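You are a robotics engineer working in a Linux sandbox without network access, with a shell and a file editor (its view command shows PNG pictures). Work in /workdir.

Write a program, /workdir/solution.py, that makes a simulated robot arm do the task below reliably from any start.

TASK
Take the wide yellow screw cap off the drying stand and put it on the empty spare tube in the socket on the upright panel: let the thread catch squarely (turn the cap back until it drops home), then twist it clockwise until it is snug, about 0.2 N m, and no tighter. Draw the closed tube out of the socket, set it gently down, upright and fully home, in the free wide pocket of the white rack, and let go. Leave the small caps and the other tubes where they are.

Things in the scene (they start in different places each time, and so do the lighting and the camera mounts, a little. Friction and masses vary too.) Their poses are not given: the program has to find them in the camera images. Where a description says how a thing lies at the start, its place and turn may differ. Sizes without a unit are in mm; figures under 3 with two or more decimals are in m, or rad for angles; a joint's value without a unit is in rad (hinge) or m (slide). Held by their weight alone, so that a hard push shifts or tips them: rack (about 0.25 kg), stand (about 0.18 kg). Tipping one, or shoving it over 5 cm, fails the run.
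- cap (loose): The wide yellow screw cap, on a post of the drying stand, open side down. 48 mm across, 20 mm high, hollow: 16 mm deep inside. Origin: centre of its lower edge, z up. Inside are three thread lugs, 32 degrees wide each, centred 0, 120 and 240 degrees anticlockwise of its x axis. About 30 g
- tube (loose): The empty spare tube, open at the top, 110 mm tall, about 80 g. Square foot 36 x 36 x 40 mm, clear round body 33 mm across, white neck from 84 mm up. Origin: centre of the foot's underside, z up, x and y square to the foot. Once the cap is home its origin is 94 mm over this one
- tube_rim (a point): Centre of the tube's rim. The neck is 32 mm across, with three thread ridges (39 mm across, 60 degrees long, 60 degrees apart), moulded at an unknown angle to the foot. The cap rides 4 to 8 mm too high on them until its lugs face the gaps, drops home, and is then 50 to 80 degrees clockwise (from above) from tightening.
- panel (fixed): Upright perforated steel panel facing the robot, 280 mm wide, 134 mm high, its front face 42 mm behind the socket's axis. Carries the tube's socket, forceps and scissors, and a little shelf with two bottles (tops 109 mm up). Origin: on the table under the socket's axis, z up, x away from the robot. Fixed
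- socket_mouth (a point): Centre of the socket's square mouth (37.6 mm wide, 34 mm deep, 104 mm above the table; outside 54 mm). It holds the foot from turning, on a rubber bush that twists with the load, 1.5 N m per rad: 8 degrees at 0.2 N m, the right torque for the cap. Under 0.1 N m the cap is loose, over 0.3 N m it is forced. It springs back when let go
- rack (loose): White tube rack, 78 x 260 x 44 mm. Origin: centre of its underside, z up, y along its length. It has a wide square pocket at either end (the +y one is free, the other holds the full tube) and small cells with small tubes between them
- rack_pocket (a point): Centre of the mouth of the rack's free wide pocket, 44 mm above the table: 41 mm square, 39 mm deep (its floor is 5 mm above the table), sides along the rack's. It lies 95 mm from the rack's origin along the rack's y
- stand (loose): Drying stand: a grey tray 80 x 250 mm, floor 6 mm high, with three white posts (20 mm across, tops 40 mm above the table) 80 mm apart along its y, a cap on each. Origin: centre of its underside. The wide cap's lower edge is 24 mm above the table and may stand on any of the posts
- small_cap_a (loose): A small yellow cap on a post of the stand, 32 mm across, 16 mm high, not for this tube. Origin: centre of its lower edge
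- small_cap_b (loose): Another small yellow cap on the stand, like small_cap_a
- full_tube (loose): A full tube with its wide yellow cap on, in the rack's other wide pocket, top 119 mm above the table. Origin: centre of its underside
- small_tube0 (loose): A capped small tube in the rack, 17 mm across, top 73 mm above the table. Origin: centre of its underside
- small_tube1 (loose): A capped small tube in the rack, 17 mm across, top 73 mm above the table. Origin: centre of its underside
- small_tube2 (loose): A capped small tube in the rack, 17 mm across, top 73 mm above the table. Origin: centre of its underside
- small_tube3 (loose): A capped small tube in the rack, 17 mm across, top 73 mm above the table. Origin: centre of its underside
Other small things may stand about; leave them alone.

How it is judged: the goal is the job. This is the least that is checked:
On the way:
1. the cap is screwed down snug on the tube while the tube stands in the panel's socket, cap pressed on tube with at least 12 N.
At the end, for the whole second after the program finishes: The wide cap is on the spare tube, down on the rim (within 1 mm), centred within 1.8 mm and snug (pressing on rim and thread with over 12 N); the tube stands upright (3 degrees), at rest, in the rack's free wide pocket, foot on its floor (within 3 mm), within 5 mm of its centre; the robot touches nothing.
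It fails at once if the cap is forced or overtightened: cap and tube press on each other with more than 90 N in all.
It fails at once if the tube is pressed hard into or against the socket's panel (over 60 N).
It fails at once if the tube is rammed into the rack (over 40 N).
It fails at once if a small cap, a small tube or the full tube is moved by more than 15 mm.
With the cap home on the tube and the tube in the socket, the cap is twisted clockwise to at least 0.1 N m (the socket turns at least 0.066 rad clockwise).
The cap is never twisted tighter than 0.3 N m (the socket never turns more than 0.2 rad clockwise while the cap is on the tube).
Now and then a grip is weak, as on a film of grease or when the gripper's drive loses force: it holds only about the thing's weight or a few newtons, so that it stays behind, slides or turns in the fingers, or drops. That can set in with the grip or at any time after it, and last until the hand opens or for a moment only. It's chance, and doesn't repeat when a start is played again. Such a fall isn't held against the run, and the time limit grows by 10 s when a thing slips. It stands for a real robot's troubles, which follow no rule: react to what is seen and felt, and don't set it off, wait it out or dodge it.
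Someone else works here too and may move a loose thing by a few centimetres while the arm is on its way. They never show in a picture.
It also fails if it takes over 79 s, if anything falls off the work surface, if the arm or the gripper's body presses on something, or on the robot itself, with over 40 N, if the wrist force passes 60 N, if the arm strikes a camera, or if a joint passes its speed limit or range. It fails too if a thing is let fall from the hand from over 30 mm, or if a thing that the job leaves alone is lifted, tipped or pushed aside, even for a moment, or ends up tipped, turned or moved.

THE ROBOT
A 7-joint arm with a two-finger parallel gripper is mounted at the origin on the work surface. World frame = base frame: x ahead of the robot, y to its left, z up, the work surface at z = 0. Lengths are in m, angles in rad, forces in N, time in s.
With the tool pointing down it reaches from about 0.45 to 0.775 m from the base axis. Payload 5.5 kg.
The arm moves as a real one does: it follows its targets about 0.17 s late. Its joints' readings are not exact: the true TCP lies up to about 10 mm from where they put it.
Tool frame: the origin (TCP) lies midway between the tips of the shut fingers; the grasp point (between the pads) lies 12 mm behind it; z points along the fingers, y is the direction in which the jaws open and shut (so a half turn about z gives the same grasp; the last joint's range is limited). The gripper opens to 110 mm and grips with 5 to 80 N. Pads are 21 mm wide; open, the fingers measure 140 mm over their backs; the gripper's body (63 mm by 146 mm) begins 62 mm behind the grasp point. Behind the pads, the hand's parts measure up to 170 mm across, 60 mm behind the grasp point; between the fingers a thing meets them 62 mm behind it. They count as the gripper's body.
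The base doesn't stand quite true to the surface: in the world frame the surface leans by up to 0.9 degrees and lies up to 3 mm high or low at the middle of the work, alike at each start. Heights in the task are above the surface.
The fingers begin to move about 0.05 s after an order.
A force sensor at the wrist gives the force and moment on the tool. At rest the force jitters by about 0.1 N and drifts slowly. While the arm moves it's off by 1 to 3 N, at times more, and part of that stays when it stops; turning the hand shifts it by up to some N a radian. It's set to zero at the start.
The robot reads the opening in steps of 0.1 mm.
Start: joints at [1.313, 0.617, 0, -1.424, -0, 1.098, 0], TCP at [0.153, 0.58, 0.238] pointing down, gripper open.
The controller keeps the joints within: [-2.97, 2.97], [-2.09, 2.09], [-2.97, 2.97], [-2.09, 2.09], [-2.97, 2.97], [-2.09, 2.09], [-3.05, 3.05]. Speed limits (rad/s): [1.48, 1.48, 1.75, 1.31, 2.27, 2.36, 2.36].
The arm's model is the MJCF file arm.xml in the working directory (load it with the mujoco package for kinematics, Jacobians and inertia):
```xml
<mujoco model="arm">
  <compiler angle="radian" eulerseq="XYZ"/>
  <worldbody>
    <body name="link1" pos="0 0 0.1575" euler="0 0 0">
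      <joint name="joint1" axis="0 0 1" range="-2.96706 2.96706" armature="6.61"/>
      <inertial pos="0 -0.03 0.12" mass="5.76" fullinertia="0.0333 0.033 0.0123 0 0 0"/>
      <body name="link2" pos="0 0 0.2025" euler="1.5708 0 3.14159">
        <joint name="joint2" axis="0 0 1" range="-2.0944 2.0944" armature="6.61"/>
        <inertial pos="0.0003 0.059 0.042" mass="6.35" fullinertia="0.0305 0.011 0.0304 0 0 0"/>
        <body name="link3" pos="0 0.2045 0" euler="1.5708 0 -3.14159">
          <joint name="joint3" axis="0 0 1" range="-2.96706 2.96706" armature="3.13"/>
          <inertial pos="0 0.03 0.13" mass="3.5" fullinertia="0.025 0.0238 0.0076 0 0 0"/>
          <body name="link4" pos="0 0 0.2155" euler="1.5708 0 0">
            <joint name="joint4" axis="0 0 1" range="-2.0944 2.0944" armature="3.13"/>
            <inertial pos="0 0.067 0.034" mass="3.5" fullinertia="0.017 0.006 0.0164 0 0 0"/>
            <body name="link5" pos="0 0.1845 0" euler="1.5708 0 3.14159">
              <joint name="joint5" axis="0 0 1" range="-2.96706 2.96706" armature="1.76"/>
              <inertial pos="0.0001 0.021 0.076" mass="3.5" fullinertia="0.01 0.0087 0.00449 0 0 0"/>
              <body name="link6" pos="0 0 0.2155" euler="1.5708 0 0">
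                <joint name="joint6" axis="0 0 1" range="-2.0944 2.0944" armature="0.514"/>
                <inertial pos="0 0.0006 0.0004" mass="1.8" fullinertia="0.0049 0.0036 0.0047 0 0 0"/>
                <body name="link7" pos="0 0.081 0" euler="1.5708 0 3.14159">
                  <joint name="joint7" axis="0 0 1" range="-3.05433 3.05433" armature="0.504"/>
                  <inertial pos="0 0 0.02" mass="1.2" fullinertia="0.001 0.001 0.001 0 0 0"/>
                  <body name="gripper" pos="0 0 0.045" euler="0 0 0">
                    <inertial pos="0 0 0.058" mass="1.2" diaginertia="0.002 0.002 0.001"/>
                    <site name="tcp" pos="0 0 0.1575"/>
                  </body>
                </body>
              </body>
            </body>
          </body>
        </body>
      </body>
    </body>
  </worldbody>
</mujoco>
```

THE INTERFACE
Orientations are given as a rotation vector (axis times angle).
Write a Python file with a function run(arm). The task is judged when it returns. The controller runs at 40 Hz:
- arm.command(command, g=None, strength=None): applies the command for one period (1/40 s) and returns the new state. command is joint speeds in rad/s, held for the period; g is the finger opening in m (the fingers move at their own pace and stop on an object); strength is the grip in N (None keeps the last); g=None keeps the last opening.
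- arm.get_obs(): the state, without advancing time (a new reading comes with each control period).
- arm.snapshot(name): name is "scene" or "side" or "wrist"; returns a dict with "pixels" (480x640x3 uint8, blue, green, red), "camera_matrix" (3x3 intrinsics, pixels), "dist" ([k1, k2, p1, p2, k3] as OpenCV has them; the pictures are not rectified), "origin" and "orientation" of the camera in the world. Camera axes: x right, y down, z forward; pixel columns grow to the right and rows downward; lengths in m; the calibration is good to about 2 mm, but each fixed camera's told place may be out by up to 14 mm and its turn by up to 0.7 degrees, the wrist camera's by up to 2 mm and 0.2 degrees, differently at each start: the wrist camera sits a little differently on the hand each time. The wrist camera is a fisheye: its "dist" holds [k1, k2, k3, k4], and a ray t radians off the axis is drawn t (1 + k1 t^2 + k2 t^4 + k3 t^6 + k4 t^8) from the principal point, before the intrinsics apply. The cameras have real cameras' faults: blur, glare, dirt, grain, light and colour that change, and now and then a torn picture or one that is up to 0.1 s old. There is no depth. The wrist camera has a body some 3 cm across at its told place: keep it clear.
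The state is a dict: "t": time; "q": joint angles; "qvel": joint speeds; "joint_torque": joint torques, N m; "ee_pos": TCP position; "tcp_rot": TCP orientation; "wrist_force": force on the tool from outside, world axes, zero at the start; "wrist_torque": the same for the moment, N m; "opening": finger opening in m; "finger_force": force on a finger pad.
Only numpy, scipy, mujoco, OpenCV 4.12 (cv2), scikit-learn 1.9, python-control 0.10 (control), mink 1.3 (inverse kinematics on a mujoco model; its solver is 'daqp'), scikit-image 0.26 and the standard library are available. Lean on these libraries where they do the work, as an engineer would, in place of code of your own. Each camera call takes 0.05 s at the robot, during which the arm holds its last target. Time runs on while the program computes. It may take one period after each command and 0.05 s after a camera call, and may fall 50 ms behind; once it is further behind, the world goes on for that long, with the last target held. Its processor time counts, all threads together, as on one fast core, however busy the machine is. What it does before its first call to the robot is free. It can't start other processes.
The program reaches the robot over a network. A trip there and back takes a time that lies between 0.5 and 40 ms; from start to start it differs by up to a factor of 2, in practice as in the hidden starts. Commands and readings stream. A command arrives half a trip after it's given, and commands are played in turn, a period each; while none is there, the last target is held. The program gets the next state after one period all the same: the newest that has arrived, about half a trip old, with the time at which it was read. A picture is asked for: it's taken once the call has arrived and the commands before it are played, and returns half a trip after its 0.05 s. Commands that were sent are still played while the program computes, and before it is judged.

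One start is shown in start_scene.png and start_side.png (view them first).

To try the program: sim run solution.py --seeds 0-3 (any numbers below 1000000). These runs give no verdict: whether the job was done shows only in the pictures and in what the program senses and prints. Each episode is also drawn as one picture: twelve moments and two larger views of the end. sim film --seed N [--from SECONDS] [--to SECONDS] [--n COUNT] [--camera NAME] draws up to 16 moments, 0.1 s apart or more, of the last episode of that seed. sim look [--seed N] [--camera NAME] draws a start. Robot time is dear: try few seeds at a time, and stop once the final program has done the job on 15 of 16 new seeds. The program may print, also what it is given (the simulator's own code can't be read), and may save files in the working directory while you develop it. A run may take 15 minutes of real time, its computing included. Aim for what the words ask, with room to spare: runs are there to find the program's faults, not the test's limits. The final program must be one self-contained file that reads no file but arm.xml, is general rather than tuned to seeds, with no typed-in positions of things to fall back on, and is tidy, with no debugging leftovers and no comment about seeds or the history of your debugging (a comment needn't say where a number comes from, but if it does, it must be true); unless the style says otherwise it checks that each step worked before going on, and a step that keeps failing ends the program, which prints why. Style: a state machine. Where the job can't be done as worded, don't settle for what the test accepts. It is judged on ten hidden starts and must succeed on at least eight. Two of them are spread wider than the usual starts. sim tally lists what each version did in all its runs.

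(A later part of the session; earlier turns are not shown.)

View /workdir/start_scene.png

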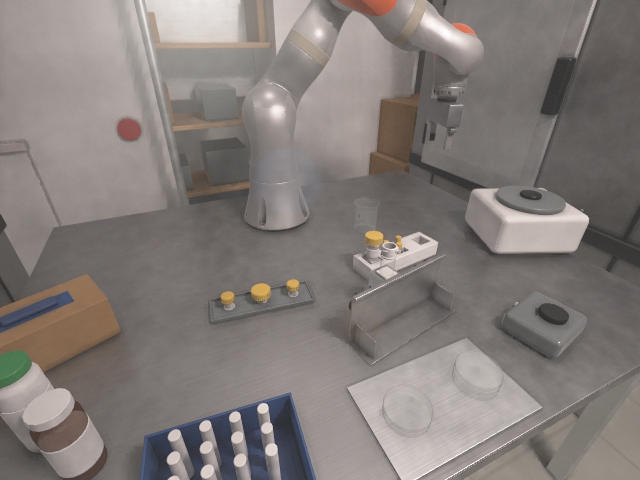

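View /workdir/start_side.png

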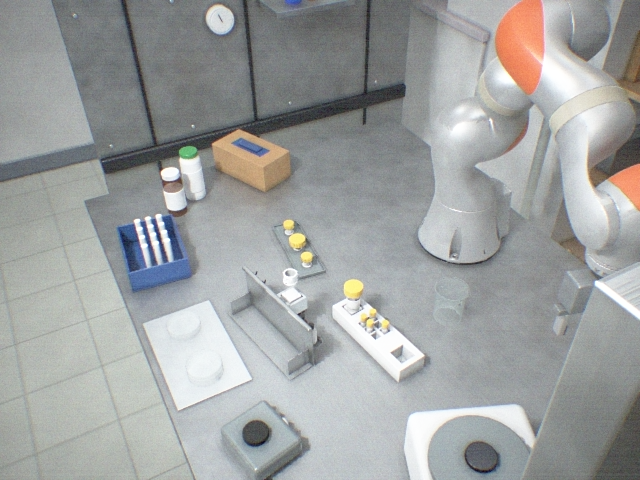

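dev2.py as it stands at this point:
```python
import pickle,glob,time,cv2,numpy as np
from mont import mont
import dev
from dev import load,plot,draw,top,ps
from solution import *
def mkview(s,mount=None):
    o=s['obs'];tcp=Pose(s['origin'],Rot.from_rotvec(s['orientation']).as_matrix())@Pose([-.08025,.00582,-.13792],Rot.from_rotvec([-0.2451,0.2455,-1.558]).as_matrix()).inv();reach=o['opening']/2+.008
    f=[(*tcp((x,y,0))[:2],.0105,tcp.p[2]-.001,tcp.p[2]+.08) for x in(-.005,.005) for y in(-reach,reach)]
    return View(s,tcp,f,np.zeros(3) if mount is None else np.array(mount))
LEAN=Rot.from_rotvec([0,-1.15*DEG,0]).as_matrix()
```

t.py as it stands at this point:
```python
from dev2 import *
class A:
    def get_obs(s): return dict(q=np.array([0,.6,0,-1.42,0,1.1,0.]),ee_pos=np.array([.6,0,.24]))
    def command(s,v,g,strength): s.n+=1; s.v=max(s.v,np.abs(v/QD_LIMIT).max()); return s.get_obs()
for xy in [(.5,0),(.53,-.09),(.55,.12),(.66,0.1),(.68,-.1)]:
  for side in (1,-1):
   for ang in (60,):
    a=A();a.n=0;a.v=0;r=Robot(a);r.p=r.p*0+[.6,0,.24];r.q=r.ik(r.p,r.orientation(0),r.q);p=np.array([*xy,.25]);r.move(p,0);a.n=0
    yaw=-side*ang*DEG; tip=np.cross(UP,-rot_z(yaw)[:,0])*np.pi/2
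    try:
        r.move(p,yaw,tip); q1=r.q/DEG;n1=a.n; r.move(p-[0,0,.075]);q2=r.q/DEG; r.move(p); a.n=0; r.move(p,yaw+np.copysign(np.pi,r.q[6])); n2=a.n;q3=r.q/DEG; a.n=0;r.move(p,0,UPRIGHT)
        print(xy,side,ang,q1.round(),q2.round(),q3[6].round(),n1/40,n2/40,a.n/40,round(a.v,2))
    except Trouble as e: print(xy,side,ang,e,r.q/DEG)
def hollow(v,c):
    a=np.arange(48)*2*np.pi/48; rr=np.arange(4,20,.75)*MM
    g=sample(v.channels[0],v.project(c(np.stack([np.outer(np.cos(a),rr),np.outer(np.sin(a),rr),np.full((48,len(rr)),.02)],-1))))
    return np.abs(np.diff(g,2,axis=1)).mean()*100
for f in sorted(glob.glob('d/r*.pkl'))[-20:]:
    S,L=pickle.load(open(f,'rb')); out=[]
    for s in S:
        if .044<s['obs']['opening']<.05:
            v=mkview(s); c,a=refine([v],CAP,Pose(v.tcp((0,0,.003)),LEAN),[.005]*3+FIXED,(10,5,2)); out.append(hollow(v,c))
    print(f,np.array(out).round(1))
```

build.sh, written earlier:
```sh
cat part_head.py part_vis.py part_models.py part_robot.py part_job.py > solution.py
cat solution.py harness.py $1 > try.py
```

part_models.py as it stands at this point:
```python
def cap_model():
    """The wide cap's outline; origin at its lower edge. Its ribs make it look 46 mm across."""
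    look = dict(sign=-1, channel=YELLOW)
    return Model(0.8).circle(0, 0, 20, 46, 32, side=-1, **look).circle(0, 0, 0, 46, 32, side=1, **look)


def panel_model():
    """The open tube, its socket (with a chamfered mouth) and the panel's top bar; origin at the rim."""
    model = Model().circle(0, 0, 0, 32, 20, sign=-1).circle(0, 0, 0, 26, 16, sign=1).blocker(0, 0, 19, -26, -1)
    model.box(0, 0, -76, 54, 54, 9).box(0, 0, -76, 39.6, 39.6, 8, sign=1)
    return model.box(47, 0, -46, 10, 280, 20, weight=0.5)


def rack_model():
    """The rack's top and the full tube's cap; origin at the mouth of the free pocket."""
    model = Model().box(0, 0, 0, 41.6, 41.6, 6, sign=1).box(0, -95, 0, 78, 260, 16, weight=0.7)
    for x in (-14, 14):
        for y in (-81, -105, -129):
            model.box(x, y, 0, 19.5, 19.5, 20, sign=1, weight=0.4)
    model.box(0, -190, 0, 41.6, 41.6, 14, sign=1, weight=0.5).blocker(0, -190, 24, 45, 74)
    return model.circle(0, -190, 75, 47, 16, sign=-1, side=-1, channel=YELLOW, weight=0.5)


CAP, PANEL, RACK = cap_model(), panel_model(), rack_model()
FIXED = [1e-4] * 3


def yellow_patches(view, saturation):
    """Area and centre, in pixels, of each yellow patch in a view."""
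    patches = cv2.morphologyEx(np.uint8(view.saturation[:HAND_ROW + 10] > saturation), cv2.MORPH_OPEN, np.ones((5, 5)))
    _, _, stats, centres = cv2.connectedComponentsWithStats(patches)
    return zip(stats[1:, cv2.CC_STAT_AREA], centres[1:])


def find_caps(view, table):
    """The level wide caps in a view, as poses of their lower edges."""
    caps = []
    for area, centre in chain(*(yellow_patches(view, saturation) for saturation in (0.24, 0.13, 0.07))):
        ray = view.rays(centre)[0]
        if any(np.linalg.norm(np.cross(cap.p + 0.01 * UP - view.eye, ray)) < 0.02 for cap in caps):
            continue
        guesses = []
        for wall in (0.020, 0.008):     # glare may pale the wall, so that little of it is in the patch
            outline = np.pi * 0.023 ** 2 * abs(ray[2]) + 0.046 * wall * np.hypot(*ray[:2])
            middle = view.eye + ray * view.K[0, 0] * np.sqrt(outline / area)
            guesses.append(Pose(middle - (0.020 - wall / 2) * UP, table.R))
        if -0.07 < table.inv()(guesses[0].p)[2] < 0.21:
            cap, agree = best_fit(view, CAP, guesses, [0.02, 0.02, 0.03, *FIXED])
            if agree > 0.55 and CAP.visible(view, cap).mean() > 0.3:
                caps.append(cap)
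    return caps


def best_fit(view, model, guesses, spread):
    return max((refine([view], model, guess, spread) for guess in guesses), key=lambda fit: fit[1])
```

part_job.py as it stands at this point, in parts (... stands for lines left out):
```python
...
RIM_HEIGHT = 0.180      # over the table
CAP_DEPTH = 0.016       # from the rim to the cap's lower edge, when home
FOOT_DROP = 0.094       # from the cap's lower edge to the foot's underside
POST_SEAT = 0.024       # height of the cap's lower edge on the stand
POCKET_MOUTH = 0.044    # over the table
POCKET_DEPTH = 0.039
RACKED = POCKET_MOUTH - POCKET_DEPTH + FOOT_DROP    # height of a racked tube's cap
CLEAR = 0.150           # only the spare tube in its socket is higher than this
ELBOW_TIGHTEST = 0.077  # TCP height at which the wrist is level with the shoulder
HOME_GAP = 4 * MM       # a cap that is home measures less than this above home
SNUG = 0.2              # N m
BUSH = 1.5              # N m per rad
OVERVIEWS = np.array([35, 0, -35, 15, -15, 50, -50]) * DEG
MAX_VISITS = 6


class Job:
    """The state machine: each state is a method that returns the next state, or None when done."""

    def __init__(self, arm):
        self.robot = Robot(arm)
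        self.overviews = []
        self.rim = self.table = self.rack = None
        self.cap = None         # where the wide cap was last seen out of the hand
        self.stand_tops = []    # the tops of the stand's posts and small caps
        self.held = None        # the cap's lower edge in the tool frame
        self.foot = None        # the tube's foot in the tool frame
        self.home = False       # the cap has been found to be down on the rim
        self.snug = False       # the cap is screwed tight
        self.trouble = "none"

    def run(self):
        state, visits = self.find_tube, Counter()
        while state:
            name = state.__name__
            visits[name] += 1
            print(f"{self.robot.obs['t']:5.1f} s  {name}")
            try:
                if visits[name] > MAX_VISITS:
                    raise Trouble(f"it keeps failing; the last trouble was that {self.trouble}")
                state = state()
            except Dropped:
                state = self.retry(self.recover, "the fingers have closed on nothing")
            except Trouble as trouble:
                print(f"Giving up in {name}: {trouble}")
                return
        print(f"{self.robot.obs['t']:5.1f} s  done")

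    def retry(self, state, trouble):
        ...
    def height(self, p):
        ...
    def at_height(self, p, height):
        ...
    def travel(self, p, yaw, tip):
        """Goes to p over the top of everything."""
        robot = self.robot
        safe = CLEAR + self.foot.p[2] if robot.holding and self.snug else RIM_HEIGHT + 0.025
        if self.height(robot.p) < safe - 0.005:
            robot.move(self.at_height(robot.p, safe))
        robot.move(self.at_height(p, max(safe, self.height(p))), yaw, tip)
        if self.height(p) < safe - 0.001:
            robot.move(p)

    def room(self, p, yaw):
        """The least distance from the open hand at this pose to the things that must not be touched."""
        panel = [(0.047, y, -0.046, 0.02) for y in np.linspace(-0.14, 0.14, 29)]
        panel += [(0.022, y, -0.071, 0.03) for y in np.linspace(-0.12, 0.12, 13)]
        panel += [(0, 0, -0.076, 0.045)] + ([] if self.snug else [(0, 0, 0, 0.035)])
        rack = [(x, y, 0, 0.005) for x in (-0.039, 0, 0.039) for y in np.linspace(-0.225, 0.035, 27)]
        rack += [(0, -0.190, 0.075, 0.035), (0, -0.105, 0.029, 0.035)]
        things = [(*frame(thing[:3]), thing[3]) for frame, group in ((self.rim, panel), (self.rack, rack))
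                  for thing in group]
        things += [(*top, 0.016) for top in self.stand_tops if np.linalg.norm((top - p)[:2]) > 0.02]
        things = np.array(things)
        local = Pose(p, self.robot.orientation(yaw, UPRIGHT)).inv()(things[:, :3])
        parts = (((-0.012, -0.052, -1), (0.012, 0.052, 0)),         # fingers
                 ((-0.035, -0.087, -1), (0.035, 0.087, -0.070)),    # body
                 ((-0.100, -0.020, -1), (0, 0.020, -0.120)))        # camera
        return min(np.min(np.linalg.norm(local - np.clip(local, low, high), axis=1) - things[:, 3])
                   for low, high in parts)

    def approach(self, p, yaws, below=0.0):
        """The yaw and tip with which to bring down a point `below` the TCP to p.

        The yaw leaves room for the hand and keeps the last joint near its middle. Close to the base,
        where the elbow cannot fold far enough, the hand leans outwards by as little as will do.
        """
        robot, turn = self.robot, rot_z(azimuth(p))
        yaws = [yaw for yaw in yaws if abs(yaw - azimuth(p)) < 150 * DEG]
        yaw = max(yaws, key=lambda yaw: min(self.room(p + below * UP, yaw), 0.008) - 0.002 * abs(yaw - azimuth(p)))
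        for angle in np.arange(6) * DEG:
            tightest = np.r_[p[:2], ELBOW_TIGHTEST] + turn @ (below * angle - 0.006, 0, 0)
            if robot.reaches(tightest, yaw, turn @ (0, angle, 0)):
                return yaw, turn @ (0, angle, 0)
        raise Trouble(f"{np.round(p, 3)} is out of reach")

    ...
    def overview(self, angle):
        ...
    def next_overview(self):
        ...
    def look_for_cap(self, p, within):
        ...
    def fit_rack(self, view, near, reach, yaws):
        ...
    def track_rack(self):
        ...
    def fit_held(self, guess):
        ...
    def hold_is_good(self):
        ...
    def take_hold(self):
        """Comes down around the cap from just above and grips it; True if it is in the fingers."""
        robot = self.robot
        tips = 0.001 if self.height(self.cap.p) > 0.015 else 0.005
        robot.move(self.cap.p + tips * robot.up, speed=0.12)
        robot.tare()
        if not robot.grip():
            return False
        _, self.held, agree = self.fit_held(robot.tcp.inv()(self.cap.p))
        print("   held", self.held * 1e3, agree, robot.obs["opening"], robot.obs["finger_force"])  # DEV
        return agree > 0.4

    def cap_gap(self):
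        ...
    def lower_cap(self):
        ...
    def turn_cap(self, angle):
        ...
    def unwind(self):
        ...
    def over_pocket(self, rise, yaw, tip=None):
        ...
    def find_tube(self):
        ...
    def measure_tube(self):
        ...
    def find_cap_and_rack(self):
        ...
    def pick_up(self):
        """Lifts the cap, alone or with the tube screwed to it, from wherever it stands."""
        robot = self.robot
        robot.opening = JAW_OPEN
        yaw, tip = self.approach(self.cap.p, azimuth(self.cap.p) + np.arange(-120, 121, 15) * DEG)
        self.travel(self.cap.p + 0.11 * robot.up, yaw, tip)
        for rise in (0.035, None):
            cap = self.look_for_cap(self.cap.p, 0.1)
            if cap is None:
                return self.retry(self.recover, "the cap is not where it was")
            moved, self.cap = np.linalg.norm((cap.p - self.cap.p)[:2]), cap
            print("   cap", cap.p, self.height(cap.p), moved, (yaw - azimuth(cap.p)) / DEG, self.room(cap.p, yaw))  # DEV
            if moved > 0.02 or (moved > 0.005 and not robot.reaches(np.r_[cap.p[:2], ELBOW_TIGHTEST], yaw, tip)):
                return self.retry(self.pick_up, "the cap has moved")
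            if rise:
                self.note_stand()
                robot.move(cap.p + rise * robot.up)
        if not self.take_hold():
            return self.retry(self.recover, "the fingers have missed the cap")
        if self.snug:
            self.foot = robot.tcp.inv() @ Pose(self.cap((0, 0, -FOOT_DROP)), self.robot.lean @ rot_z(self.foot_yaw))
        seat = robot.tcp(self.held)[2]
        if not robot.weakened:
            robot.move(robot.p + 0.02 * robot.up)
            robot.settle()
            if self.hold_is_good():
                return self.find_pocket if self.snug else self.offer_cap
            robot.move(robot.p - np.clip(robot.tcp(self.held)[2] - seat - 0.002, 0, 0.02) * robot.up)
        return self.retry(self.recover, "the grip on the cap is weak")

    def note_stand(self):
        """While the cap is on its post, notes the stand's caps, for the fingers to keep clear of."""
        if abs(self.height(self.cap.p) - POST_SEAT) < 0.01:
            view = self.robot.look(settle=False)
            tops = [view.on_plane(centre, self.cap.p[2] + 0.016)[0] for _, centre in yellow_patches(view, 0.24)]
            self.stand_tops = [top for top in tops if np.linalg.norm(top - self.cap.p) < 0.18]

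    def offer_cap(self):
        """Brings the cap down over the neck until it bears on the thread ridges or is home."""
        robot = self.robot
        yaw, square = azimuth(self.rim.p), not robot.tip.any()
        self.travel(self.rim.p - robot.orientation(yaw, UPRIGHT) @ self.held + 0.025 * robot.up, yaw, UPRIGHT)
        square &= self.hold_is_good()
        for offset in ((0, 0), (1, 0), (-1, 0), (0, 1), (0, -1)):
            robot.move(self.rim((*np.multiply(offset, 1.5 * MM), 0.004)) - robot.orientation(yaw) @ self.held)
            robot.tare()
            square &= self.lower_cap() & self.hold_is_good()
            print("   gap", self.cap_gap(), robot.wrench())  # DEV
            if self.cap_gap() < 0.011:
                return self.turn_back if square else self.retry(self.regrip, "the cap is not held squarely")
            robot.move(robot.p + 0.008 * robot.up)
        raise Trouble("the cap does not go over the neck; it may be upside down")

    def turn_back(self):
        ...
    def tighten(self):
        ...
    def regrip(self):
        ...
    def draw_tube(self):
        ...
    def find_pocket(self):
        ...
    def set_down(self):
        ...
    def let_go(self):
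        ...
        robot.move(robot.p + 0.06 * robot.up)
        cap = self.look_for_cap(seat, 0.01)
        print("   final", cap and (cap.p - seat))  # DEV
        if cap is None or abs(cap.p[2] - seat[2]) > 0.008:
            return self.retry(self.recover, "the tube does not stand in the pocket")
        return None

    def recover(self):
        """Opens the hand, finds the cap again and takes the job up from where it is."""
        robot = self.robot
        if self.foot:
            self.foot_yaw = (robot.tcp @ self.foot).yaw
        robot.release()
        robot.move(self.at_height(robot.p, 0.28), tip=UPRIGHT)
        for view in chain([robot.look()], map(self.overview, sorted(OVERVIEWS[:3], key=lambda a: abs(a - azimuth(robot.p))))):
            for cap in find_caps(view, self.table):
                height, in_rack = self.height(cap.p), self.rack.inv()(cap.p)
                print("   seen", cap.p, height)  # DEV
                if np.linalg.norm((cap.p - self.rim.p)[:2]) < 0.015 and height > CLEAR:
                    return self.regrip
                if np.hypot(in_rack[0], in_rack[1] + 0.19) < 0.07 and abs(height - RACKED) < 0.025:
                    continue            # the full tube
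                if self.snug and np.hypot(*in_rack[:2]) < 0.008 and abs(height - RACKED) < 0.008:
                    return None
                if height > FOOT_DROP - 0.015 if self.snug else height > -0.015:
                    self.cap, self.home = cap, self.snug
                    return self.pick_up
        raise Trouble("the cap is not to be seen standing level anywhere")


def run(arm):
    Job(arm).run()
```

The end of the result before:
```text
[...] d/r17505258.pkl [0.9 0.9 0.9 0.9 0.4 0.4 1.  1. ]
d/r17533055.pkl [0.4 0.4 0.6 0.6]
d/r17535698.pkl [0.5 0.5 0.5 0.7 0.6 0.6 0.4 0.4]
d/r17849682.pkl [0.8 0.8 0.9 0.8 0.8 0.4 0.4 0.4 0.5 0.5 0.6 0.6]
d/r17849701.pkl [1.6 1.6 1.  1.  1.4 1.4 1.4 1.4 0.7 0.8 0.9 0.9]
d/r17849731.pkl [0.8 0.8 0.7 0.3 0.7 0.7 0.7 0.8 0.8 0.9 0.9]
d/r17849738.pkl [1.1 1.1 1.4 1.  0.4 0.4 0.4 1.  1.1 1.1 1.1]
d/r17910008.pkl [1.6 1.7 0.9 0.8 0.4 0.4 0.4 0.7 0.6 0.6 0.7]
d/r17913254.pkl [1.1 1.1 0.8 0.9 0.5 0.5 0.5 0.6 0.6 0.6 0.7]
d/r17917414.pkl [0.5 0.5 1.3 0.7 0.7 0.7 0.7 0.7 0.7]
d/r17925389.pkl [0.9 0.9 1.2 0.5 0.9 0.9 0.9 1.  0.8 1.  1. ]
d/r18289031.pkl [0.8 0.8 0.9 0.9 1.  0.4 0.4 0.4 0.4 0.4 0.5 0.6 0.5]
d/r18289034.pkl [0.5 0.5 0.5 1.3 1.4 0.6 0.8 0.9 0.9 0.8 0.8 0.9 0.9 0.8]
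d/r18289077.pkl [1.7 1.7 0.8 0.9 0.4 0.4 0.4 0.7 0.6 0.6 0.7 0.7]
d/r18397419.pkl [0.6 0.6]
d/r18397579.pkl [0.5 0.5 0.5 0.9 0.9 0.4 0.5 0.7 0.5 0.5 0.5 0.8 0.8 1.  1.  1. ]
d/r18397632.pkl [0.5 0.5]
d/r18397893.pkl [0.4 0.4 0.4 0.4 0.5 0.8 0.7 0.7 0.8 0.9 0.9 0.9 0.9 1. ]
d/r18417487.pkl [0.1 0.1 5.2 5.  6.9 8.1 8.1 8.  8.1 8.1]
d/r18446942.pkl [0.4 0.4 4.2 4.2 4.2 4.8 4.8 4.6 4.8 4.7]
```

```bash
cd /workdir; python - <<'E'
def sub(s,a,b,n=1):
    assert s.count(a)>=1,a
    return s.replace(a,b)
s=open('part_models.py').read()
a=s.index("def yellow_patches"); b=s.index("def best_fit")
s=s[:a]+'''def yellow_patches(view, saturations=(0.24, 0.13, 0.07)):
    """Outline, area and centre, in pixels, of each yellow patch; paler ones, as in glare, come later."""
    for saturation in saturations:
        mask = cv2.morphologyEx(np.uint8(view.saturation[:HAND_ROW + 10] > saturation), cv2.MORPH_OPEN, np.ones((5, 5)))
        for outline in cv2.findContours(mask, cv2.RETR_EXTERNAL, cv2.CHAIN_APPROX_NONE)[0]:
            m = cv2.moments(outline)
            if m["m00"] > 100:
                yield outline[:, 0], m["m00"] + len(outline) / 2, np.array([m["m10"], m["m01"]]) / m["m00"]


def find_caps(view, table):
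    """The level wide caps in a view, as poses of their lower edges."""
    caps = []
    for _, area, centre in yellow_patches(view):
        ray = view.rays(centre)[0]
        if any(np.linalg.norm(np.cross(cap.p + 0.01 * UP - view.eye, ray)) < 0.02 for cap in caps):
            continue
        guesses = []
        for wall in (0.020, 0.008):     # glare may pale the wall, so that little of it is in the patch
            outline = np.pi * 0.023 ** 2 * abs(ray[2]) + 0.046 * wall * np.hypot(*ray[:2])
            middle = view.eye + ray * view.K[0, 0] * np.sqrt(outline / area)
            guesses.append(Pose(middle - (0.020 - wall / 2) * UP, table.R))
        if -0.07 < table.inv()(guesses[0].p)[2] < 0.21:
            cap, agree = best_fit(view, CAP, guesses, [0.02, 0.02, 0.03, *FIXED])
            if agree > 0.55 and CAP.visible(view, cap).mean() > 0.3:
                caps.append(cap)
    return caps


def find_lying_cap(view, table):
    """A wide cap on its side on the table, or None: its pose with the origin at its middle and z along its axis."""
    directions = CAP.normals[:32, :2].T
    hull = CAP.points - (0, 0, 0.010)

    def pose(x):
        return table @ Pose(x[:3], rot_z(x[3]) @ Rot.from_rotvec((0, np.pi / 2, 0)).as_matrix())

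    def misfit(x, extents):
        return np.r_[np.max(view.project(pose(x)(hull)) @ directions, 0) - extents, (x[2] - 0.024) / MM]

    for outline, area, centre in yellow_patches(view):
        middle = view.on_plane(centre, table.p[2] + 0.024)[0]
        pixel = np.linalg.norm(middle - view.eye) / view.K[0, 0]
        if 7e-4 < area * pixel ** 2 < 24e-4:
            fits = [least_squares(misfit, np.r_[table.inv()(middle), heading], x_scale=(MM, MM, MM, 0.05),
                                  args=(np.max(outline @ directions, 0),), max_nfev=12)
                    for heading in np.arange(4) * np.pi / 4]
            fit = min(fits, key=lambda fit: fit.cost)
            print("   lying", fit.x, np.sqrt(np.mean(fit.fun ** 2)) * pixel)  # DEV
            if np.sqrt(np.mean(fit.fun ** 2)) * pixel < 1.2 * MM:
                return pose(fit.x)
    return None


def looks_hollow(view, face):
    """Whether a face of the cap (centred on `face`, across its z) is the open one; the closed one is smooth."""
    spokes = CAP.normals[:32, None] * np.arange(4, 20, 0.75)[:, None] * MM
    return np.abs(np.diff(sample(view.channels[GREY], view.project(face(spokes))), 2)).mean() > 0.028


'''+s[b:]
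open('part_models.py','w').write(s)

s=open('part_job.py').read()
s=sub(s,"for _, centre in yellow_patches(view, 0.24)]","for *_, centre in yellow_patches(view, [0.24])]")
s=sub(s,"""        safe = CLEAR + self.foot.p[2] if robot.holding and self.snug else RIM_HEIGHT + 0.025
""","""        safe = RIM_HEIGHT + 0.025
        if robot.holding:
            safe = CLEAR + self.foot.p[2] if self.snug else safe + self.held[2]
""")
a=s.index("        panel = [(0.047"); b=s.index("        things = [(*frame")
s=s[:a]+'''        panel = [(0.047, y, -0.046, 0.008) for y in np.linspace(-0.14, 0.14, 29)]          # x, y, top, radius
        panel += [(0.025, y, -0.071, 0.02) for y in np.linspace(-0.12, 0.12, 13)]           # tools and bottles
        panel += [(x, y, -0.076, 0.012) for x in (-0.018, 0, 0.018) for y in (-0.018, 0, 0.018)]
        panel += [] if self.snug else [(0, 0, 0, 0.022)]
        rack = [(x, y, 0, 0.005) for x in (-0.036, 0, 0.036) for y in np.linspace(-0.222, 0.032, 27)]
        rack += [(0, -0.190, 0.075, 0.026)] + [(0, y, 0.029, 0.025) for y in (-0.081, -0.105, -0.129)]
'''+s[b:]
s=sub(s,"""                 ((-0.100, -0.020, -1), (0, 0.020, -0.120)))        # camera
        return min(np.min(np.linalg.norm(local - np.clip(local, low, high), axis=1) - things[:, 3])
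                   for low, high in parts)
""","""                 ((-0.100, -0.020, -1), (0, 0.020, -0.120)),        # camera
                 ((-0.055, -0.055, -1), (0.055, 0.055, -0.145)))    # wrist
        outside = np.array([local - np.clip(local, low, high) for low, high in parts])
        return np.min(np.maximum(np.linalg.norm(outside[..., :2], axis=-1) - things[:, 3], outside[..., 2]))
""")
s=sub(s,"0.008) - 0.002 * abs(yaw - azimuth(p)))\n","0.011) - 0.002 * abs(yaw - azimuth(p)))\n        if self.room(p + below * UP, yaw) <= 0:\n            raise Trouble(f\"there is no room for the hand at {np.round(p, 3)}\")\n")
s=sub(s,"""        tips = 0.001 if self.height(self.cap.p) > 0.015 else 0.005
        robot.move(self.cap.p + tips * robot.up, speed=0.12)
        robot.tare()
""","""        if self.fallen and self.height(self.cap.p) < 0.07:      # feel the way down, and keep above the tray's rim
            robot.move(self.cap.p + 0.022 * robot.up)
            robot.tare()
            if robot.lower(self.cap.p[2] + 0.012):
                robot.move(robot.p + 0.002 * robot.up)
        else:
            robot.move(self.cap.p + 0.001 * robot.up, speed=0.12)
        robot.tare()
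""")
s=sub(s,"        self.home = False ","        self.fallen = False     # the cap has left its post by accident\n        self.home = False ")
s=sub(s,"        yaw, square = azimuth(self.rim.p), not robot.tip.any()\n","        yaw, square = azimuth(self.rim.p), not (robot.tip.any() or self.fallen)\n")
s=sub(s,"""            robot.move(robot.p + 0.008 * robot.up)
        raise Trouble("the cap does not go over the neck; it may be upside down")
""","""            view = robot.look(settle=False)
            if self.fallen and looks_hollow(view, Pose(view.tcp(self.held) + 0.020 * robot.up, robot.lean)):
                return self.retry(self.turn_over, "the cap is upside down")
            robot.move(robot.p + 0.008 * robot.up)
        return self.retry(self.regrip, "the cap does not go over the neck")

    def turn_over(self):
        \"\"\"Takes the upside-down cap off the rim from the side, rolls it over and lays it on the neck.\"\"\"
        robot = self.robot
        robot.release()
        robot.move(robot.p + 0.05 * robot.up)
        yaw = (self.rim.yaw + azimuth(self.rim.p)) / 2 + np.copysign(62 * DEG, self.rack.p[1] - self.rim.p[1])
        ahead = rot_z(yaw)[:, 0]
        side_on = self.rim((0, 0, 0.007)) + 0.012 * robot.lean @ ahead
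        robot.move(side_on + 0.05 * robot.up, yaw, np.cross(ahead, UP) * np.pi / 2)
        robot.move(side_on, speed=0.12)
        robot.settle()
        if robot.grip():
            robot.move(side_on + 0.045 * robot.up)
            robot.move(robot.p, yaw + np.copysign(np.pi, robot.q[6]))
            for offset in NUDGES:
                robot.move(side_on + 0.011 * robot.up + offset)
                robot.tare()
                robot.lower(side_on[2] - 0.007)
                print("   laid", robot.tcp.p[2] - side_on[2], robot.wrench())  # DEV
                if robot.tcp.p[2] < side_on[2] + 0.002:
                    break
                robot.move(robot.p + 0.004 * robot.up)
            else:
                robot.lower(side_on[2])
        robot.release()
        robot.move(side_on + 0.06 * robot.up)
        robot.move(self.rim((0, 0, 0.06)), azimuth(self.rim.p), UPRIGHT)
        return self.regrip
""")
s=sub(s,"for offset in ((0, 0), (1, 0), (-1, 0), (0, 1), (0, -1)):\n            robot.move(self.rim((*np.multiply(offset, 1.5 * MM), 0.004))","for offset in NUDGES:\n            robot.move(self.rim(offset + 0.004 * UP)")
s=sub(s,"MAX_VISITS =","NUDGES = np.array([(0, 0, 0), (2, 0, 0), (-2, 0, 0), (0, 2, 0), (0, -2, 0)]) * MM\nMAX_VISITS =")
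s=sub(s,"""            if cap is None:
                return self.retry(self.recover, "the cap is not where it was")""","""            if cap is None:
                self.fallen = True
                return self.retry(self.recover, "the cap is not where it was")""")
s=sub(s,"""            except Dropped:
""","""            except Dropped:
                self.fallen = True
""")
a=s.index("    def recover"); b=s.index("def run(arm)")
s=s[:a]+'''    def topple_cap(self):
        """Pushes over a cap that lies on its side, towards its open end if that can be told."""
        robot = self.robot
        robot.opening = 0.0
        for _ in range(2):
            push = self.cap.R[:, 2] * np.sign(self.cap.R[:, 2] @ rot_z(azimuth(self.cap.p))[:, 0])
            yaw = np.arctan2(push[1], push[0])
            self.travel(self.cap.p - 0.01 * push + 0.2 * robot.up, yaw, UPRIGHT) if robot.p[2] > 0.24 else None
        return self.recover

    def recover(self):
        """Opens the hand, finds the cap again and takes the job up from where it is."""
        robot = self.robot
        if self.foot:
            self.foot_yaw = (robot.tcp @ self.foot).yaw
        robot.release()
        if self.height(robot.p) < 0.28:
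            robot.move(self.at_height(robot.p, 0.28))
        robot.move(robot.p, azimuth(robot.p), UPRIGHT)
        angles = sorted(OVERVIEWS[:3], key=lambda angle: abs(angle - azimuth(robot.p)))
        for view in chain([robot.look()], map(self.overview, angles)):
            for cap in find_caps(view, self.table):
                height, in_rack = self.height(cap.p), self.rack.inv()(cap.p)
                print("   seen", cap.p, height)  # DEV
                if np.linalg.norm((cap.p - self.rim.p)[:2]) < 0.02 and height > CLEAR:
                    return self.regrip
                if np.hypot(in_rack[0], in_rack[1] + 0.19) < 0.07 and abs(height - RACKED) < 0.035:
                    continue            # the full tube
                if self.snug and np.hypot(*in_rack[:2]) < 0.008 and abs(height - RACKED) < 0.008:
                    return None
                if height > (FOOT_DROP if self.snug else 0) - 0.015:
                    self.cap, self.home = cap, self.snug
                    return self.pick_up
            if not self.snug and (cap := find_lying_cap(view, self.table)):
                self.cap = cap
                return self.topple_cap
        raise Trouble("the closed tube has fallen over" if self.snug else "the cap is nowhere to be seen")


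'''+s[b:]
open('part_job.py','w').write(s)
E
sh build.sh; cat > t.py <<'E'
from dev2 import *
T=Pose((.57,0,.003),LEAN)
for n in (18397419,18397632):
  for s in load(n)[0]:
    if s['obs']['t']>15 and s['obs']['opening']<.04 or s['obs']['opening']>.06:
        v=mkview(s);t=time.time(); c=find_lying_cap(v,T); t=time.time()-t
        print(round(s['obs']['t'],1),v.tcp.p,[int(T.inv()(k.p)[2]*1e3) for k in find_caps(v,T)],c and (c.p*1e3,c.R[:,2]),round(t,2))
        if c:
            sg=np.sign(c.R[:,2]@(v.eye-c.p)); f=Pose(c((0,0,.01*sg)),c.R); print('      hollow',looks_hollow(v,f),c.R[:,2]*sg,(v.eye-f.p)@c.R[:,2]*sg/np.linalg.norm(v.eye-f.p))
E
python t.py | grep -v '   lying' | head -70
```

```text
5.1 [ 0.56 -0.03  0.22] [] None 0.02
6.6 [ 0.56 -0.03  0.22] [20, -114] None 0.13
8.1 [ 0.56 -0.03  0.22] [] None 0.05
10.5 [0.41 0.25 0.14] [25, -94, -90] None 0.18
10.6 [0.41 0.25 0.14] [25, -95, -88] None 0.17
11.6 [0.41 0.25 0.06] [23, -51] None 0.18
16.7 [ 0.56 -0.02  0.28] [-144] (array([482.61,  24.63,  25.28]), array([0.18, 0.98, 0.  ])) 0.09
      hollow False [-0.18 -0.98 -0.  ] 0.018301182947109206
17.9 [ 0.57 -0.    0.4 ] [110, -194, -174] (array([482.98,  25.54,  25.17]), array([0.18, 0.98, 0.  ])) 0.13
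      hollow False [0.18 0.98 0.  ] 0.0016113503315694068
19.7 [ 0.47 -0.33  0.4 ] [5, 76] (array([480.26,  21.72,  25.12]), array([0.31, 0.95, 0.01])) 0.02
      hollow False [-0.31 -0.95 -0.01] 0.5312351947104856
22.2 [0.47 0.03 0.11] [] (array([480.86,  24.12,  23.59]), array([0.22, 0.98, 0.  ])) 0.02
      hollow False [-0.22 -0.98 -0.  ] 0.2451003507594797
22.5 [0.47 0.03 0.11] [] (array([480.85,  24.12,  23.68]), array([0.22, 0.98, 0.  ])) 0.01
      hollow False [-0.22 -0.98 -0.  ] 0.24510222380579072
24.2 [0.47 0.03 0.28] [] (array([481.84,  25.76,  23.82]), array([0.21, 0.98, 0.  ])) 0.02
      hollow False [-0.21 -0.98 -0.  ] 0.14728046554264587
26.2 [0.57 0.   0.4 ] [109, -190] (array([482.8 ,  25.7 ,  25.09]), array([0.17, 0.99, 0.  ])) 0.13
      hollow False [0.17 0.99 0.  ] -0.000730979299259525
28.0 [0.47 0.33 0.4 ] [-43] (array([483.26,  32.4 ,  25.47]), array([0.18, 0.98, 0.  ])) 0.07
      hollow False [0.18 0.98 0.  ] 0.5511168059791243
30.6 [ 0.47 -0.33  0.4 ] [9, 77] (array([480.4 ,  21.86,  25.1 ]), array([0.3 , 0.95, 0.01])) 0.02
      hollow False [-0.3  -0.95 -0.01] 0.5337300534223872
33.0 [0.48 0.02 0.12] [] (array([480.73,  23.68,  20.86]), array([0.2 , 0.98, 0.  ])) 0.02
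      hollow False [0.2  0.98 0.  ] 0.062185188588341975
33.2 [0.48 0.02 0.12] [] (array([480.76,  23.75,  20.85]), array([0.21, 0.98, 0.  ])) 0.02
      hollow False [0.21 0.98 0.  ] 0.0637628610623921
34.9 [0.47 0.02 0.28] [-148] (array([482.43,  25.49,  25.21]), array([0.2 , 0.98, 0.  ])) 0.13
      hollow False [0.2  0.98 0.  ] 0.031978489795362094
36.4 [0.57 0.   0.4 ] [113, -195, -183] (array([482.84,  25.77,  25.11]), array([0.17, 0.99, 0.  ])) 0.13
      hollow False [0.17 0.99 0.  ] -0.0022683439881128133
38.1 [0.47 0.33 0.4 ] [-41] (array([483.29,  32.41,  25.48]), array([0.19, 0.98, 0.  ])) 0.06
      hollow False [0.19 0.98 0.  ] 0.551071382932473
40.4 [0.48 0.03 0.12] [] (array([480.72,  23.48,  20.91]), array([0.2 , 0.98, 0.  ])) 0.02
      hollow False [0.2  0.98 0.  ] 0.09890382207652461
40.6 [0.48 0.03 0.12] [] (array([480.71,  23.47,  20.88]), array([0.2 , 0.98, 0.  ])) 0.02
      hollow False [0.2  0.98 0.  ] 0.09859285938716794
42.2 [0.48 0.03 0.28] [-148] (array([482.55,  25.46,  25.17]), array([0.2 , 0.98, 0.  ])) 0.12
      hollow False [0.2  0.98 0.  ] 0.054993346563033334
43.8 [0.57 0.   0.4 ] [109, -196] (array([482.85,  25.76,  25.11]), array([0.17, 0.99, 0.  ])) 0.13
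      hollow False [0.17 0.99 0.  ] -0.0011705966814383598
45.5 [0.47 0.33 0.4 ] [-46] (array([483.27,  32.42,  25.47]), array([0.18, 0.98, 0.  ])) 0.07
      hollow False [0.18 0.98 0.  ] 0.5511948341668864
48.1 [ 0.47 -0.33  0.4 ] [-15, 81] (array([480.53,  21.75,  25.15]), array([0.3 , 0.95, 0.01])) 0.02
      hollow False [-0.3  -0.95 -0.01] 0.534070420535153
5.1 [0.56 0.01 0.22] [] None 0.0
6.6 [0.56 0.01 0.22] [-113, -122] None 0.12
8.1 [0.56 0.01 0.22] [-122] None 0.05
13.9 [0.49 0.41 0.13] [22, -88] None 0.1
14.0 [0.49 0.41 0.13] [22, -89] None 0.1
14.9 [0.49 0.41 0.06] [21] None 0.04
19.1 [0.49 0.41 0.28] [-1] None 0.15
20.6 [0.43 0.44 0.11] [-79, -78, 0] None 0.15
21.7 [0.43 0.44 0.04] [-42, -2] None 0.1
```

```bash
cd /workdir; cat > t.py <<'E'
from dev2 import *
T=Pose((.57,0,.003),LEAN)
def meas(v,f):
    out=[]
    for st in (.75,1.5,2.5):
        g=sample(v.channels[0],v.project(f(CAP.normals[:32,None]*np.arange(4,20,st)[:,None]*MM))); out.append(np.abs(np.diff(g,2)).mean()*100)
    return np.r_[out,g.std()*100]
for s in load(18397419)[0]:
    if s['obs']['t']>15:
        v=mkview(s); c=find_lying_cap(v,T)
        if c:
            sg=np.sign(c.R[:,2]@(v.eye-c.p)); f=Pose(c((0,0,.01*sg)),c.R); k=(v.eye-f.p)@c.R[:,2]*sg/np.linalg.norm(v.eye-f.p)
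            if k>.2: print(round(s['obs']['t'],1),'hollow' if (c.R[1,2]*sg<0) else 'closed',round(k,2),meas(v,f))
for f in sorted(glob.glob('d/r*.pkl'))[-20:]:
    S,L=pickle.load(open(f,'rb')); out=[]
    for s in S:
        if .044<s['obs']['opening']<.05:
            v=mkview(s); c,a=refine([v],CAP,Pose(v.tcp((0,0,.003)),LEAN),[.005]*3+FIXED,(10,5,2)); out.append(meas(v,Pose(c((0,0,.02)),c.R)))
    out=np.array(out);print(f,out.max(0),out[2:].min(0) if len(out)>2 else '')
E
python t.py | grep -v '   lying'
```

```text
19.7 hollow 0.53 [ 1.04  3.17  7.16 31.43]
22.2 hollow 0.25 [ 1.52  3.62  6.86 17.89]
22.5 hollow 0.25 [ 1.57  3.8   7.06 18.04]
28.0 closed 0.55 [0.14 0.32 0.61 7.1 ]
30.6 hollow 0.53 [ 1.03  3.19  7.14 31.17]
38.1 closed 0.55 [0.14 0.32 0.66 7.13]
45.5 closed 0.55 [0.16 0.37 0.72 7.04]
48.1 hollow 0.53 [ 1.02  3.17  6.87 31.  ]
d/r17505258.pkl [ 0.95  1.61  3.14 24.29] [0.37 0.47 0.76 7.14]
d/r17533055.pkl [0.59 1.03 1.96 6.92] [0.59 1.   1.93 6.86]
d/r17535698.pkl [0.71 1.19 2.35 8.28] [0.42 0.58 1.04 4.2 ]
d/r17849682.pkl [ 0.87  1.75  3.2  27.56] [0.38 0.65 1.3  5.52]
d/r17849701.pkl [ 1.72  2.43  3.24 29.22] [0.62 0.9  1.5  7.63]
d/r17849731.pkl [ 0.94  2.21  4.9  26.78] [0.33 0.59 1.05 3.07]
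d/r17849738.pkl [ 1.4   2.6   3.64 25.41] [0.4  0.63 1.16 3.23]
d/r17910008.pkl [ 1.68  2.61  3.29 17.11] [0.39 0.81 1.77 7.67]
d/r17913254.pkl [ 1.18  2.    3.02 31.25] [0.51 0.76 1.28 7.39]
d/r17917414.pkl [1.19 2.25 2.61 8.11] [0.65 1.18 1.5  7.41]
d/r17925389.pkl [ 1.08  1.74  3.18 25.44] [0.53 0.56 0.98 9.91]
d/r18289031.pkl [ 1.02  1.82  3.4  26.97] [0.38 0.69 1.27 5.28]
d/r18289034.pkl [ 1.44  2.57  2.92 10.4 ] [0.51 0.72 1.13 7.24]
d/r18289077.pkl [ 1.79  2.68  3.22 21.31] [0.39 0.84 1.78 7.87]
d/r18397419.pkl [0.6  0.88 1.35 8.04] 
d/r18397579.pkl [ 1.02  2.26  4.14 23.01] [0.38 0.77 1.58 7.38]
d/r18397632.pkl [0.53 0.98 1.79 7.96] 
d/r18397893.pkl [ 0.95  2.07  4.06 25.58] [0.38 0.7  1.17 6.22]
d/r18417487.pkl [ 8.25 16.64 25.07 38.32] [ 5.05  9.14 18.69 27.52]
d/r18446942.pkl [ 4.92 10.09 18.11 49.92] [ 4.14  8.61 14.65 35.25]
```

```bash
cd /workdir; python - <<'E'
def sub(s,a,b,n=1):
    assert s.count(a)>=1,a
    return s.replace(a,b)
s=open('part_models.py').read()
s=sub(s,"np.arange(4, 20, 0.75)","np.arange(4, 20, 2.5)"); s=sub(s,"> 0.028","> 0.055")
s=sub(s,'''            print("   lying", fit.x, np.sqrt(np.mean(fit.fun ** 2)) * pixel)  # DEV\n''',"")
open('part_models.py','w').write(s)
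s=open('part_job.py').read()
a=s.index("    def topple_cap"); b=s.index("    def recover")
s=s[:a]+'''    def topple_cap(self):
        """Pushes a cap that lies on its side over towards its open end."""
        robot = self.robot
        robot.opening = JAW_OPEN
        axis = self.cap.R[:, 2] * np.copysign(1, self.cap.R[:, 2] @ self.cap.p)
        yaw, tip = self.approach(self.cap.p + 0.016 * UP, azimuth(axis) + np.array([-np.pi, 0, np.pi]))
        self.travel(self.cap.p + 0.08 * robot.up, yaw, tip)
        view = robot.look()
        cap = find_lying_cap(view, self.table)
        if cap is None:
            return self.retry(self.recover, "the cap is not lying where it was")
        near = cap.R[:, 2] * np.copysign(1, cap.R[:, 2] @ (view.eye - cap.p))
        push = near if looks_hollow(view, Pose(cap.p + 0.010 * near, cap.R)) else -near
        start = cap.p - 0.028 * push + 0.015 * robot.up
        print("   topple", cap.p, push, self.room(start, yaw))  # DEV
        if self.room(start, yaw) <= 0:
            push, start = -push, start + 0.056 * push
        robot.opening = 0.0
        robot.move(start + 0.015 * robot.up)
        robot.move(start)
        robot.move(start + 0.036 * push, speed=0.08)
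        robot.opening = JAW_OPEN
        robot.move(robot.p + 0.1 * robot.up)
        self.cap = self.look_for_cap(self.at_height(cap.p + 0.03 * push, 0), 0.05)
        return self.pick_up if self.cap else self.retry(self.recover, "the cap has not fallen flat")

'''+s[b:]
s=sub(s,"""        if self.height(robot.p) < safe - 0.005:
            robot.move""","""        if np.linalg.norm((p - robot.p)[:2]) < 0.05 and abs(yaw - robot.yaw) < 5 * DEG and not robot.holding:
            safe = self.height(p)
        if self.height(robot.p) < safe - 0.005:
            robot.move""") if 0 else s
open('part_job.py','w').write(s)
E
sh build.sh f.py; sim run try.py --seeds 20,22,24,25 | grep -v -e '   rack ' -e '   panel' -e '   rim' -e 'find_tube' -e measure_t
```

```text
seed 20: ran (43.17 s, 1.55 s of it while the program computed)
  peaks (forces smoothed over 0.04 s; joint_speed as a share of its limit): {'wrist_N': 11.48, 'joint_speed': 0.75}
  printed:
    LOG d/r18807535.pkl
      8.1 s  find_cap_and_rack
      8.1 s  pick_up
       cap [0.4142 0.2511 0.0254] 0.023589534010889854 0.0034262414612493495 -0.34381999180016204 0.12185666322397486
       cap [0.414  0.2503 0.0235] 0.02161967546728177 0.0008037670160320606 -0.27938646633301395 0.03342427034114229
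    FAULT at + 2.35 15.08
       held [-0.2415 -0.0858  1.0103] 0.8821093583751105 0.048312 9.189625534345396
             the grip on the cap is weak
     13.2 s  recover
       seen [0.4127 0.2517 0.0228] 0.02092855608362508
     15.0 s  pick_up
       cap [0.4138 0.2511 0.0247] 0.022814152860118526 0.0013193421652438057 0.12990812619410186 0.0335407570586769
       cap [0.4139 0.2504 0.0234] 0.021531652504669846 0.0006972718630358861 0.20186567679922088 0.033892865489688534
       held [-0.2615 -0.0846  0.9999] 0.8761123464324237 0.047702 39.9998534840779
     19.8 s  offer_cap
       gap -0.0001329433027130629 [-0.6096 -0.1103  3.7897 -0.0774  0.093   0.0059]
     25.4 s  turn_back
     25.4 s  tighten
             0.207 N m after 91 degrees
       gap -0.00012527601340162065 [-0.0331 -1.5664  2.2995 -0.4546  0.0527  0.2124]
     29.6 s  draw_tube
     31.1 s  find_pocket
     32.9 s  set_down
             the rack has moved
     34.0 s  find_pocket
             the rack has moved
     35.3 s  find_pocket
     36.1 s  set_down
             the rack has moved
     37.2 s  find_pocket
             the rack has moved
     38.5 s  find_pocket
     39.3 s  set_down
             the rack has moved
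     40.5 s  find_pocket
             the rack has moved
     41.8 s  find_pocket
    Giving up in find_pocket: it keeps failing; the last trouble was that the rack has moved
seed 22: ran (54.87 s, 2.6 s of it while the program computed)
  peaks (forces smoothed over 0.04 s; joint_speed as a share of its limit): {'wrist_N': 3.95, 'joint_speed': 0.79}
  printed:
    LOG d/r18807363.pkl
      8.2 s  find_cap_and_rack
     10.1 s  find_cap_and_rack
     10.1 s  pick_up
       cap [0.4951 0.4123 0.0238] 0.024735553693575954 0.003041976282870511 -0.15255882645337845 0.17915484765035022
       cap [0.4951 0.4117 0.0228] 0.023743192213873186 0.0006630024558023819 -0.10675088710393034 0.03014881934050087
    FAULT at + 1.46 17.35
       held [ 0.2134 -0.0663  1.0115] 0.9085590654911289 0.047702 39.993451873306185
     17.0 s  offer_cap
             the fingers have closed on nothing
     17.7 s  recover
       seen [ 0.4346  0.4513 -0.0014] 0.0006618732265696861
     19.1 s  pick_up
       cap [ 0.4353  0.4506 -0.0003] 0.0017219659762226468 0.0009274272010117709 -29.91528608602211 0.02006763439845185
       cap [ 0.4351  0.4498 -0.0016] 0.0004288953675734685 0.0007504913927834691 -29.879099262492105 0.02043360693147648
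       held [ 0.0772 -0.1158 10.6128] 0.8490915595249732 0.047335999999999996 39.99919232534012
     25.3 s  offer_cap
       hold [ 1.001  -0.0103  0.    ] 0.8219027371934506
       gap 0.015487273136079968 [-0.0443  0.0193  0.2673 -0.0012  0.0118  0.0023]
             the cap is upside down
     29.4 s  turn_over
       laid -0.004537077010583701 [ 0.1914  0.0974  2.2633 -0.4183 -0.1848 -0.0095]
     43.6 s  regrip
             the cap is not on the tube
     45.3 s  recover
       seen [ 0.4102  0.4724 -0.1451] -0.14249319948884942
       seen [ 0.4933 -0.4401  0.1098] 0.10882712162604628
    Giving up in recover: the cap is nowhere to be seen
seed 24: ran (44.21 s, 1.02 s of it while the program computed)
  peaks (forces smoothed over 0.04 s; joint_speed as a share of its limit): {'wrist_N': 13.34, 'joint_speed': 0.75}
  printed:
    LOG d/r18807881.pkl
      8.2 s  find_cap_and_rack
      8.2 s  pick_up
       cap [ 0.5173 -0.2744  0.0287] 0.02727635737632876 0.006663721006704577 45.6441748761472 0.022346532599628845
       cap [ 0.5164 -0.2751  0.0267] 0.025323184773366085 0.001179191633262335 45.75128379582768 0.010222354850096212
    FAULT at + 1.78 14.15
       held [ 0.9366 -0.1289  1.003 ] 0.8920187775650494 0.047945999999999996 0.9880029766843634
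             the grip on the cap is weak
     12.9 s  recover
       seen [ 0.5172 -0.2742  0.0272] 0.025812382878595476
     15.3 s  pick_up
       cap [ 0.5171 -0.2745  0.0294] 0.028074616270562257 0.00033810917231236583 45.0330043684843 0.010664749239148293
       cap [ 0.5159 -0.2753  0.0265] 0.025150974809406354 0.0014297628767213893 45.15461076626424 0.010222592861199538
       held [ 0.4868 -0.1251  1.0029] 0.8924684853803794 0.04758 39.99823269737135
     20.2 s  offer_cap
       gap 0.00632677580827461 [-0.7745  0.0866  4.345   0.0158  0.0607  0.0026]
     24.8 s  turn_back
       drop 0.007327488154969794 1.1583329763129036e-05 33.12499999999998
     27.6 s  tighten
             0.207 N m after 74 degrees
       gap 7.828644131256668e-05 [-0.2167 -1.6611  2.4289 -0.2416 -0.0278  0.2087]
     31.3 s  draw_tube
     32.8 s  find_pocket
     35.2 s  set_down
       floor -0.0003763519860945641 [-0.0624 -0.4549  3.5165 -0.0838  0.0361  0.0029]
     41.6 s  let_go
       final [ 0.0004 -0.0009 -0.0011]
     42.8 s  done
seed 25: ran (66.56 s, 1.18 s of it while the program computed)
  peaks (forces smoothed over 0.04 s; joint_speed as a share of its limit): {'wrist_N': 13.93, 'joint_speed': 0.79}
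  printed:
    LOG d/r18807509.pkl
      8.2 s  find_cap_and_rack
      8.2 s  pick_up
       cap [ 0.5707 -0.3918  0.0307] 0.030366649976594808 0.008478312935810636 0.698421083710874 0.20074337081986263
       cap [ 0.5695 -0.3921  0.0293] 0.02903347993024323 0.0012317856311434305 0.7796477979112423 0.01919412557074015
    FAULT at + 2.8 15.75
       held [ 0.2835 -0.0987  0.9939] 0.895099338001752 0.04758 39.998574751080014
     14.1 s  offer_cap
       hold [-3.3729  2.2562  0.    ] 0.040515430693023394
       hold [-1.9881  1.7358  0.    ] 0.11339832514703804
       slid [ 2.3261  3.8757 -7.7204] 0.1920789413254076
             the fingers have closed on nothing
     16.4 s  recover
       seen [ 0.4255 -0.0074  0.0008] 0.0012917035947609418
     17.8 s  pick_up
       cap [ 0.4248 -0.0087  0.0027] 0.0032496629695603647 0.0014772887811787846 0.1779860423925694 0.014249662969560345
       cap [ 0.4239 -0.0095  0.0011] 0.0016011916121617727 0.001114192002910459 0.2757626394587364 0.01260119161216175
       held [ 0.0066  0.0168 10.6068] 0.7756892833029713 0.047214 40.000428447383456
     24.2 s  offer_cap
       gap 0.017432662643096473 [ 0.2094  0.0106  3.3528  0.0343  0.0014 -0.0033]
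             the cap is upside down
     27.2 s  turn_over
       laid -0.007122005006434645 [-0.3898 -0.7563  0.2778 -0.0032 -0.0023 -0.037 ]
     41.5 s  regrip
       cap [-0.0008  0.0006  0.0025]
       held [ 0.2639 -0.1312  1.0088] 0.7928719073244835 0.047702 39.993173210386885
       gap 0.0023597637674332185 [-0.709  -0.0919  3.5972 -0.0495  0.1198 -0.0077]
     45.1 s  turn_back
       drop 0.006702252020048609 -0.0005975147869766821 88.74999999999991
     50.2 s  tighten
             0.204 N m after 76 degrees
       gap -0.0005787633119764823 [ 1.0736 -0.3319  2.3289 -0.1211 -0.2391  0.2017]
     53.9 s  draw_tube
     55.4 s  find_pocket
     57.6 s  set_down
       floor 0.0006904951435250939 [ 0.1948 -0.3923  3.7321 -0.069  -0.0313  0.0024]
     63.7 s  let_go
       final [0.0021 0.001  0.0026]
     65.0 s  done
seed 20 drawn, picture: /workdir/pics/film_43_20.png
seed 22 drawn, picture: /workdir/pics/film_43_22.png
seed 24 drawn, picture: /workdir/pics/film_43_24.png
seed 25 drawn, picture: /workdir/pics/film_43_25.png
4 run
```

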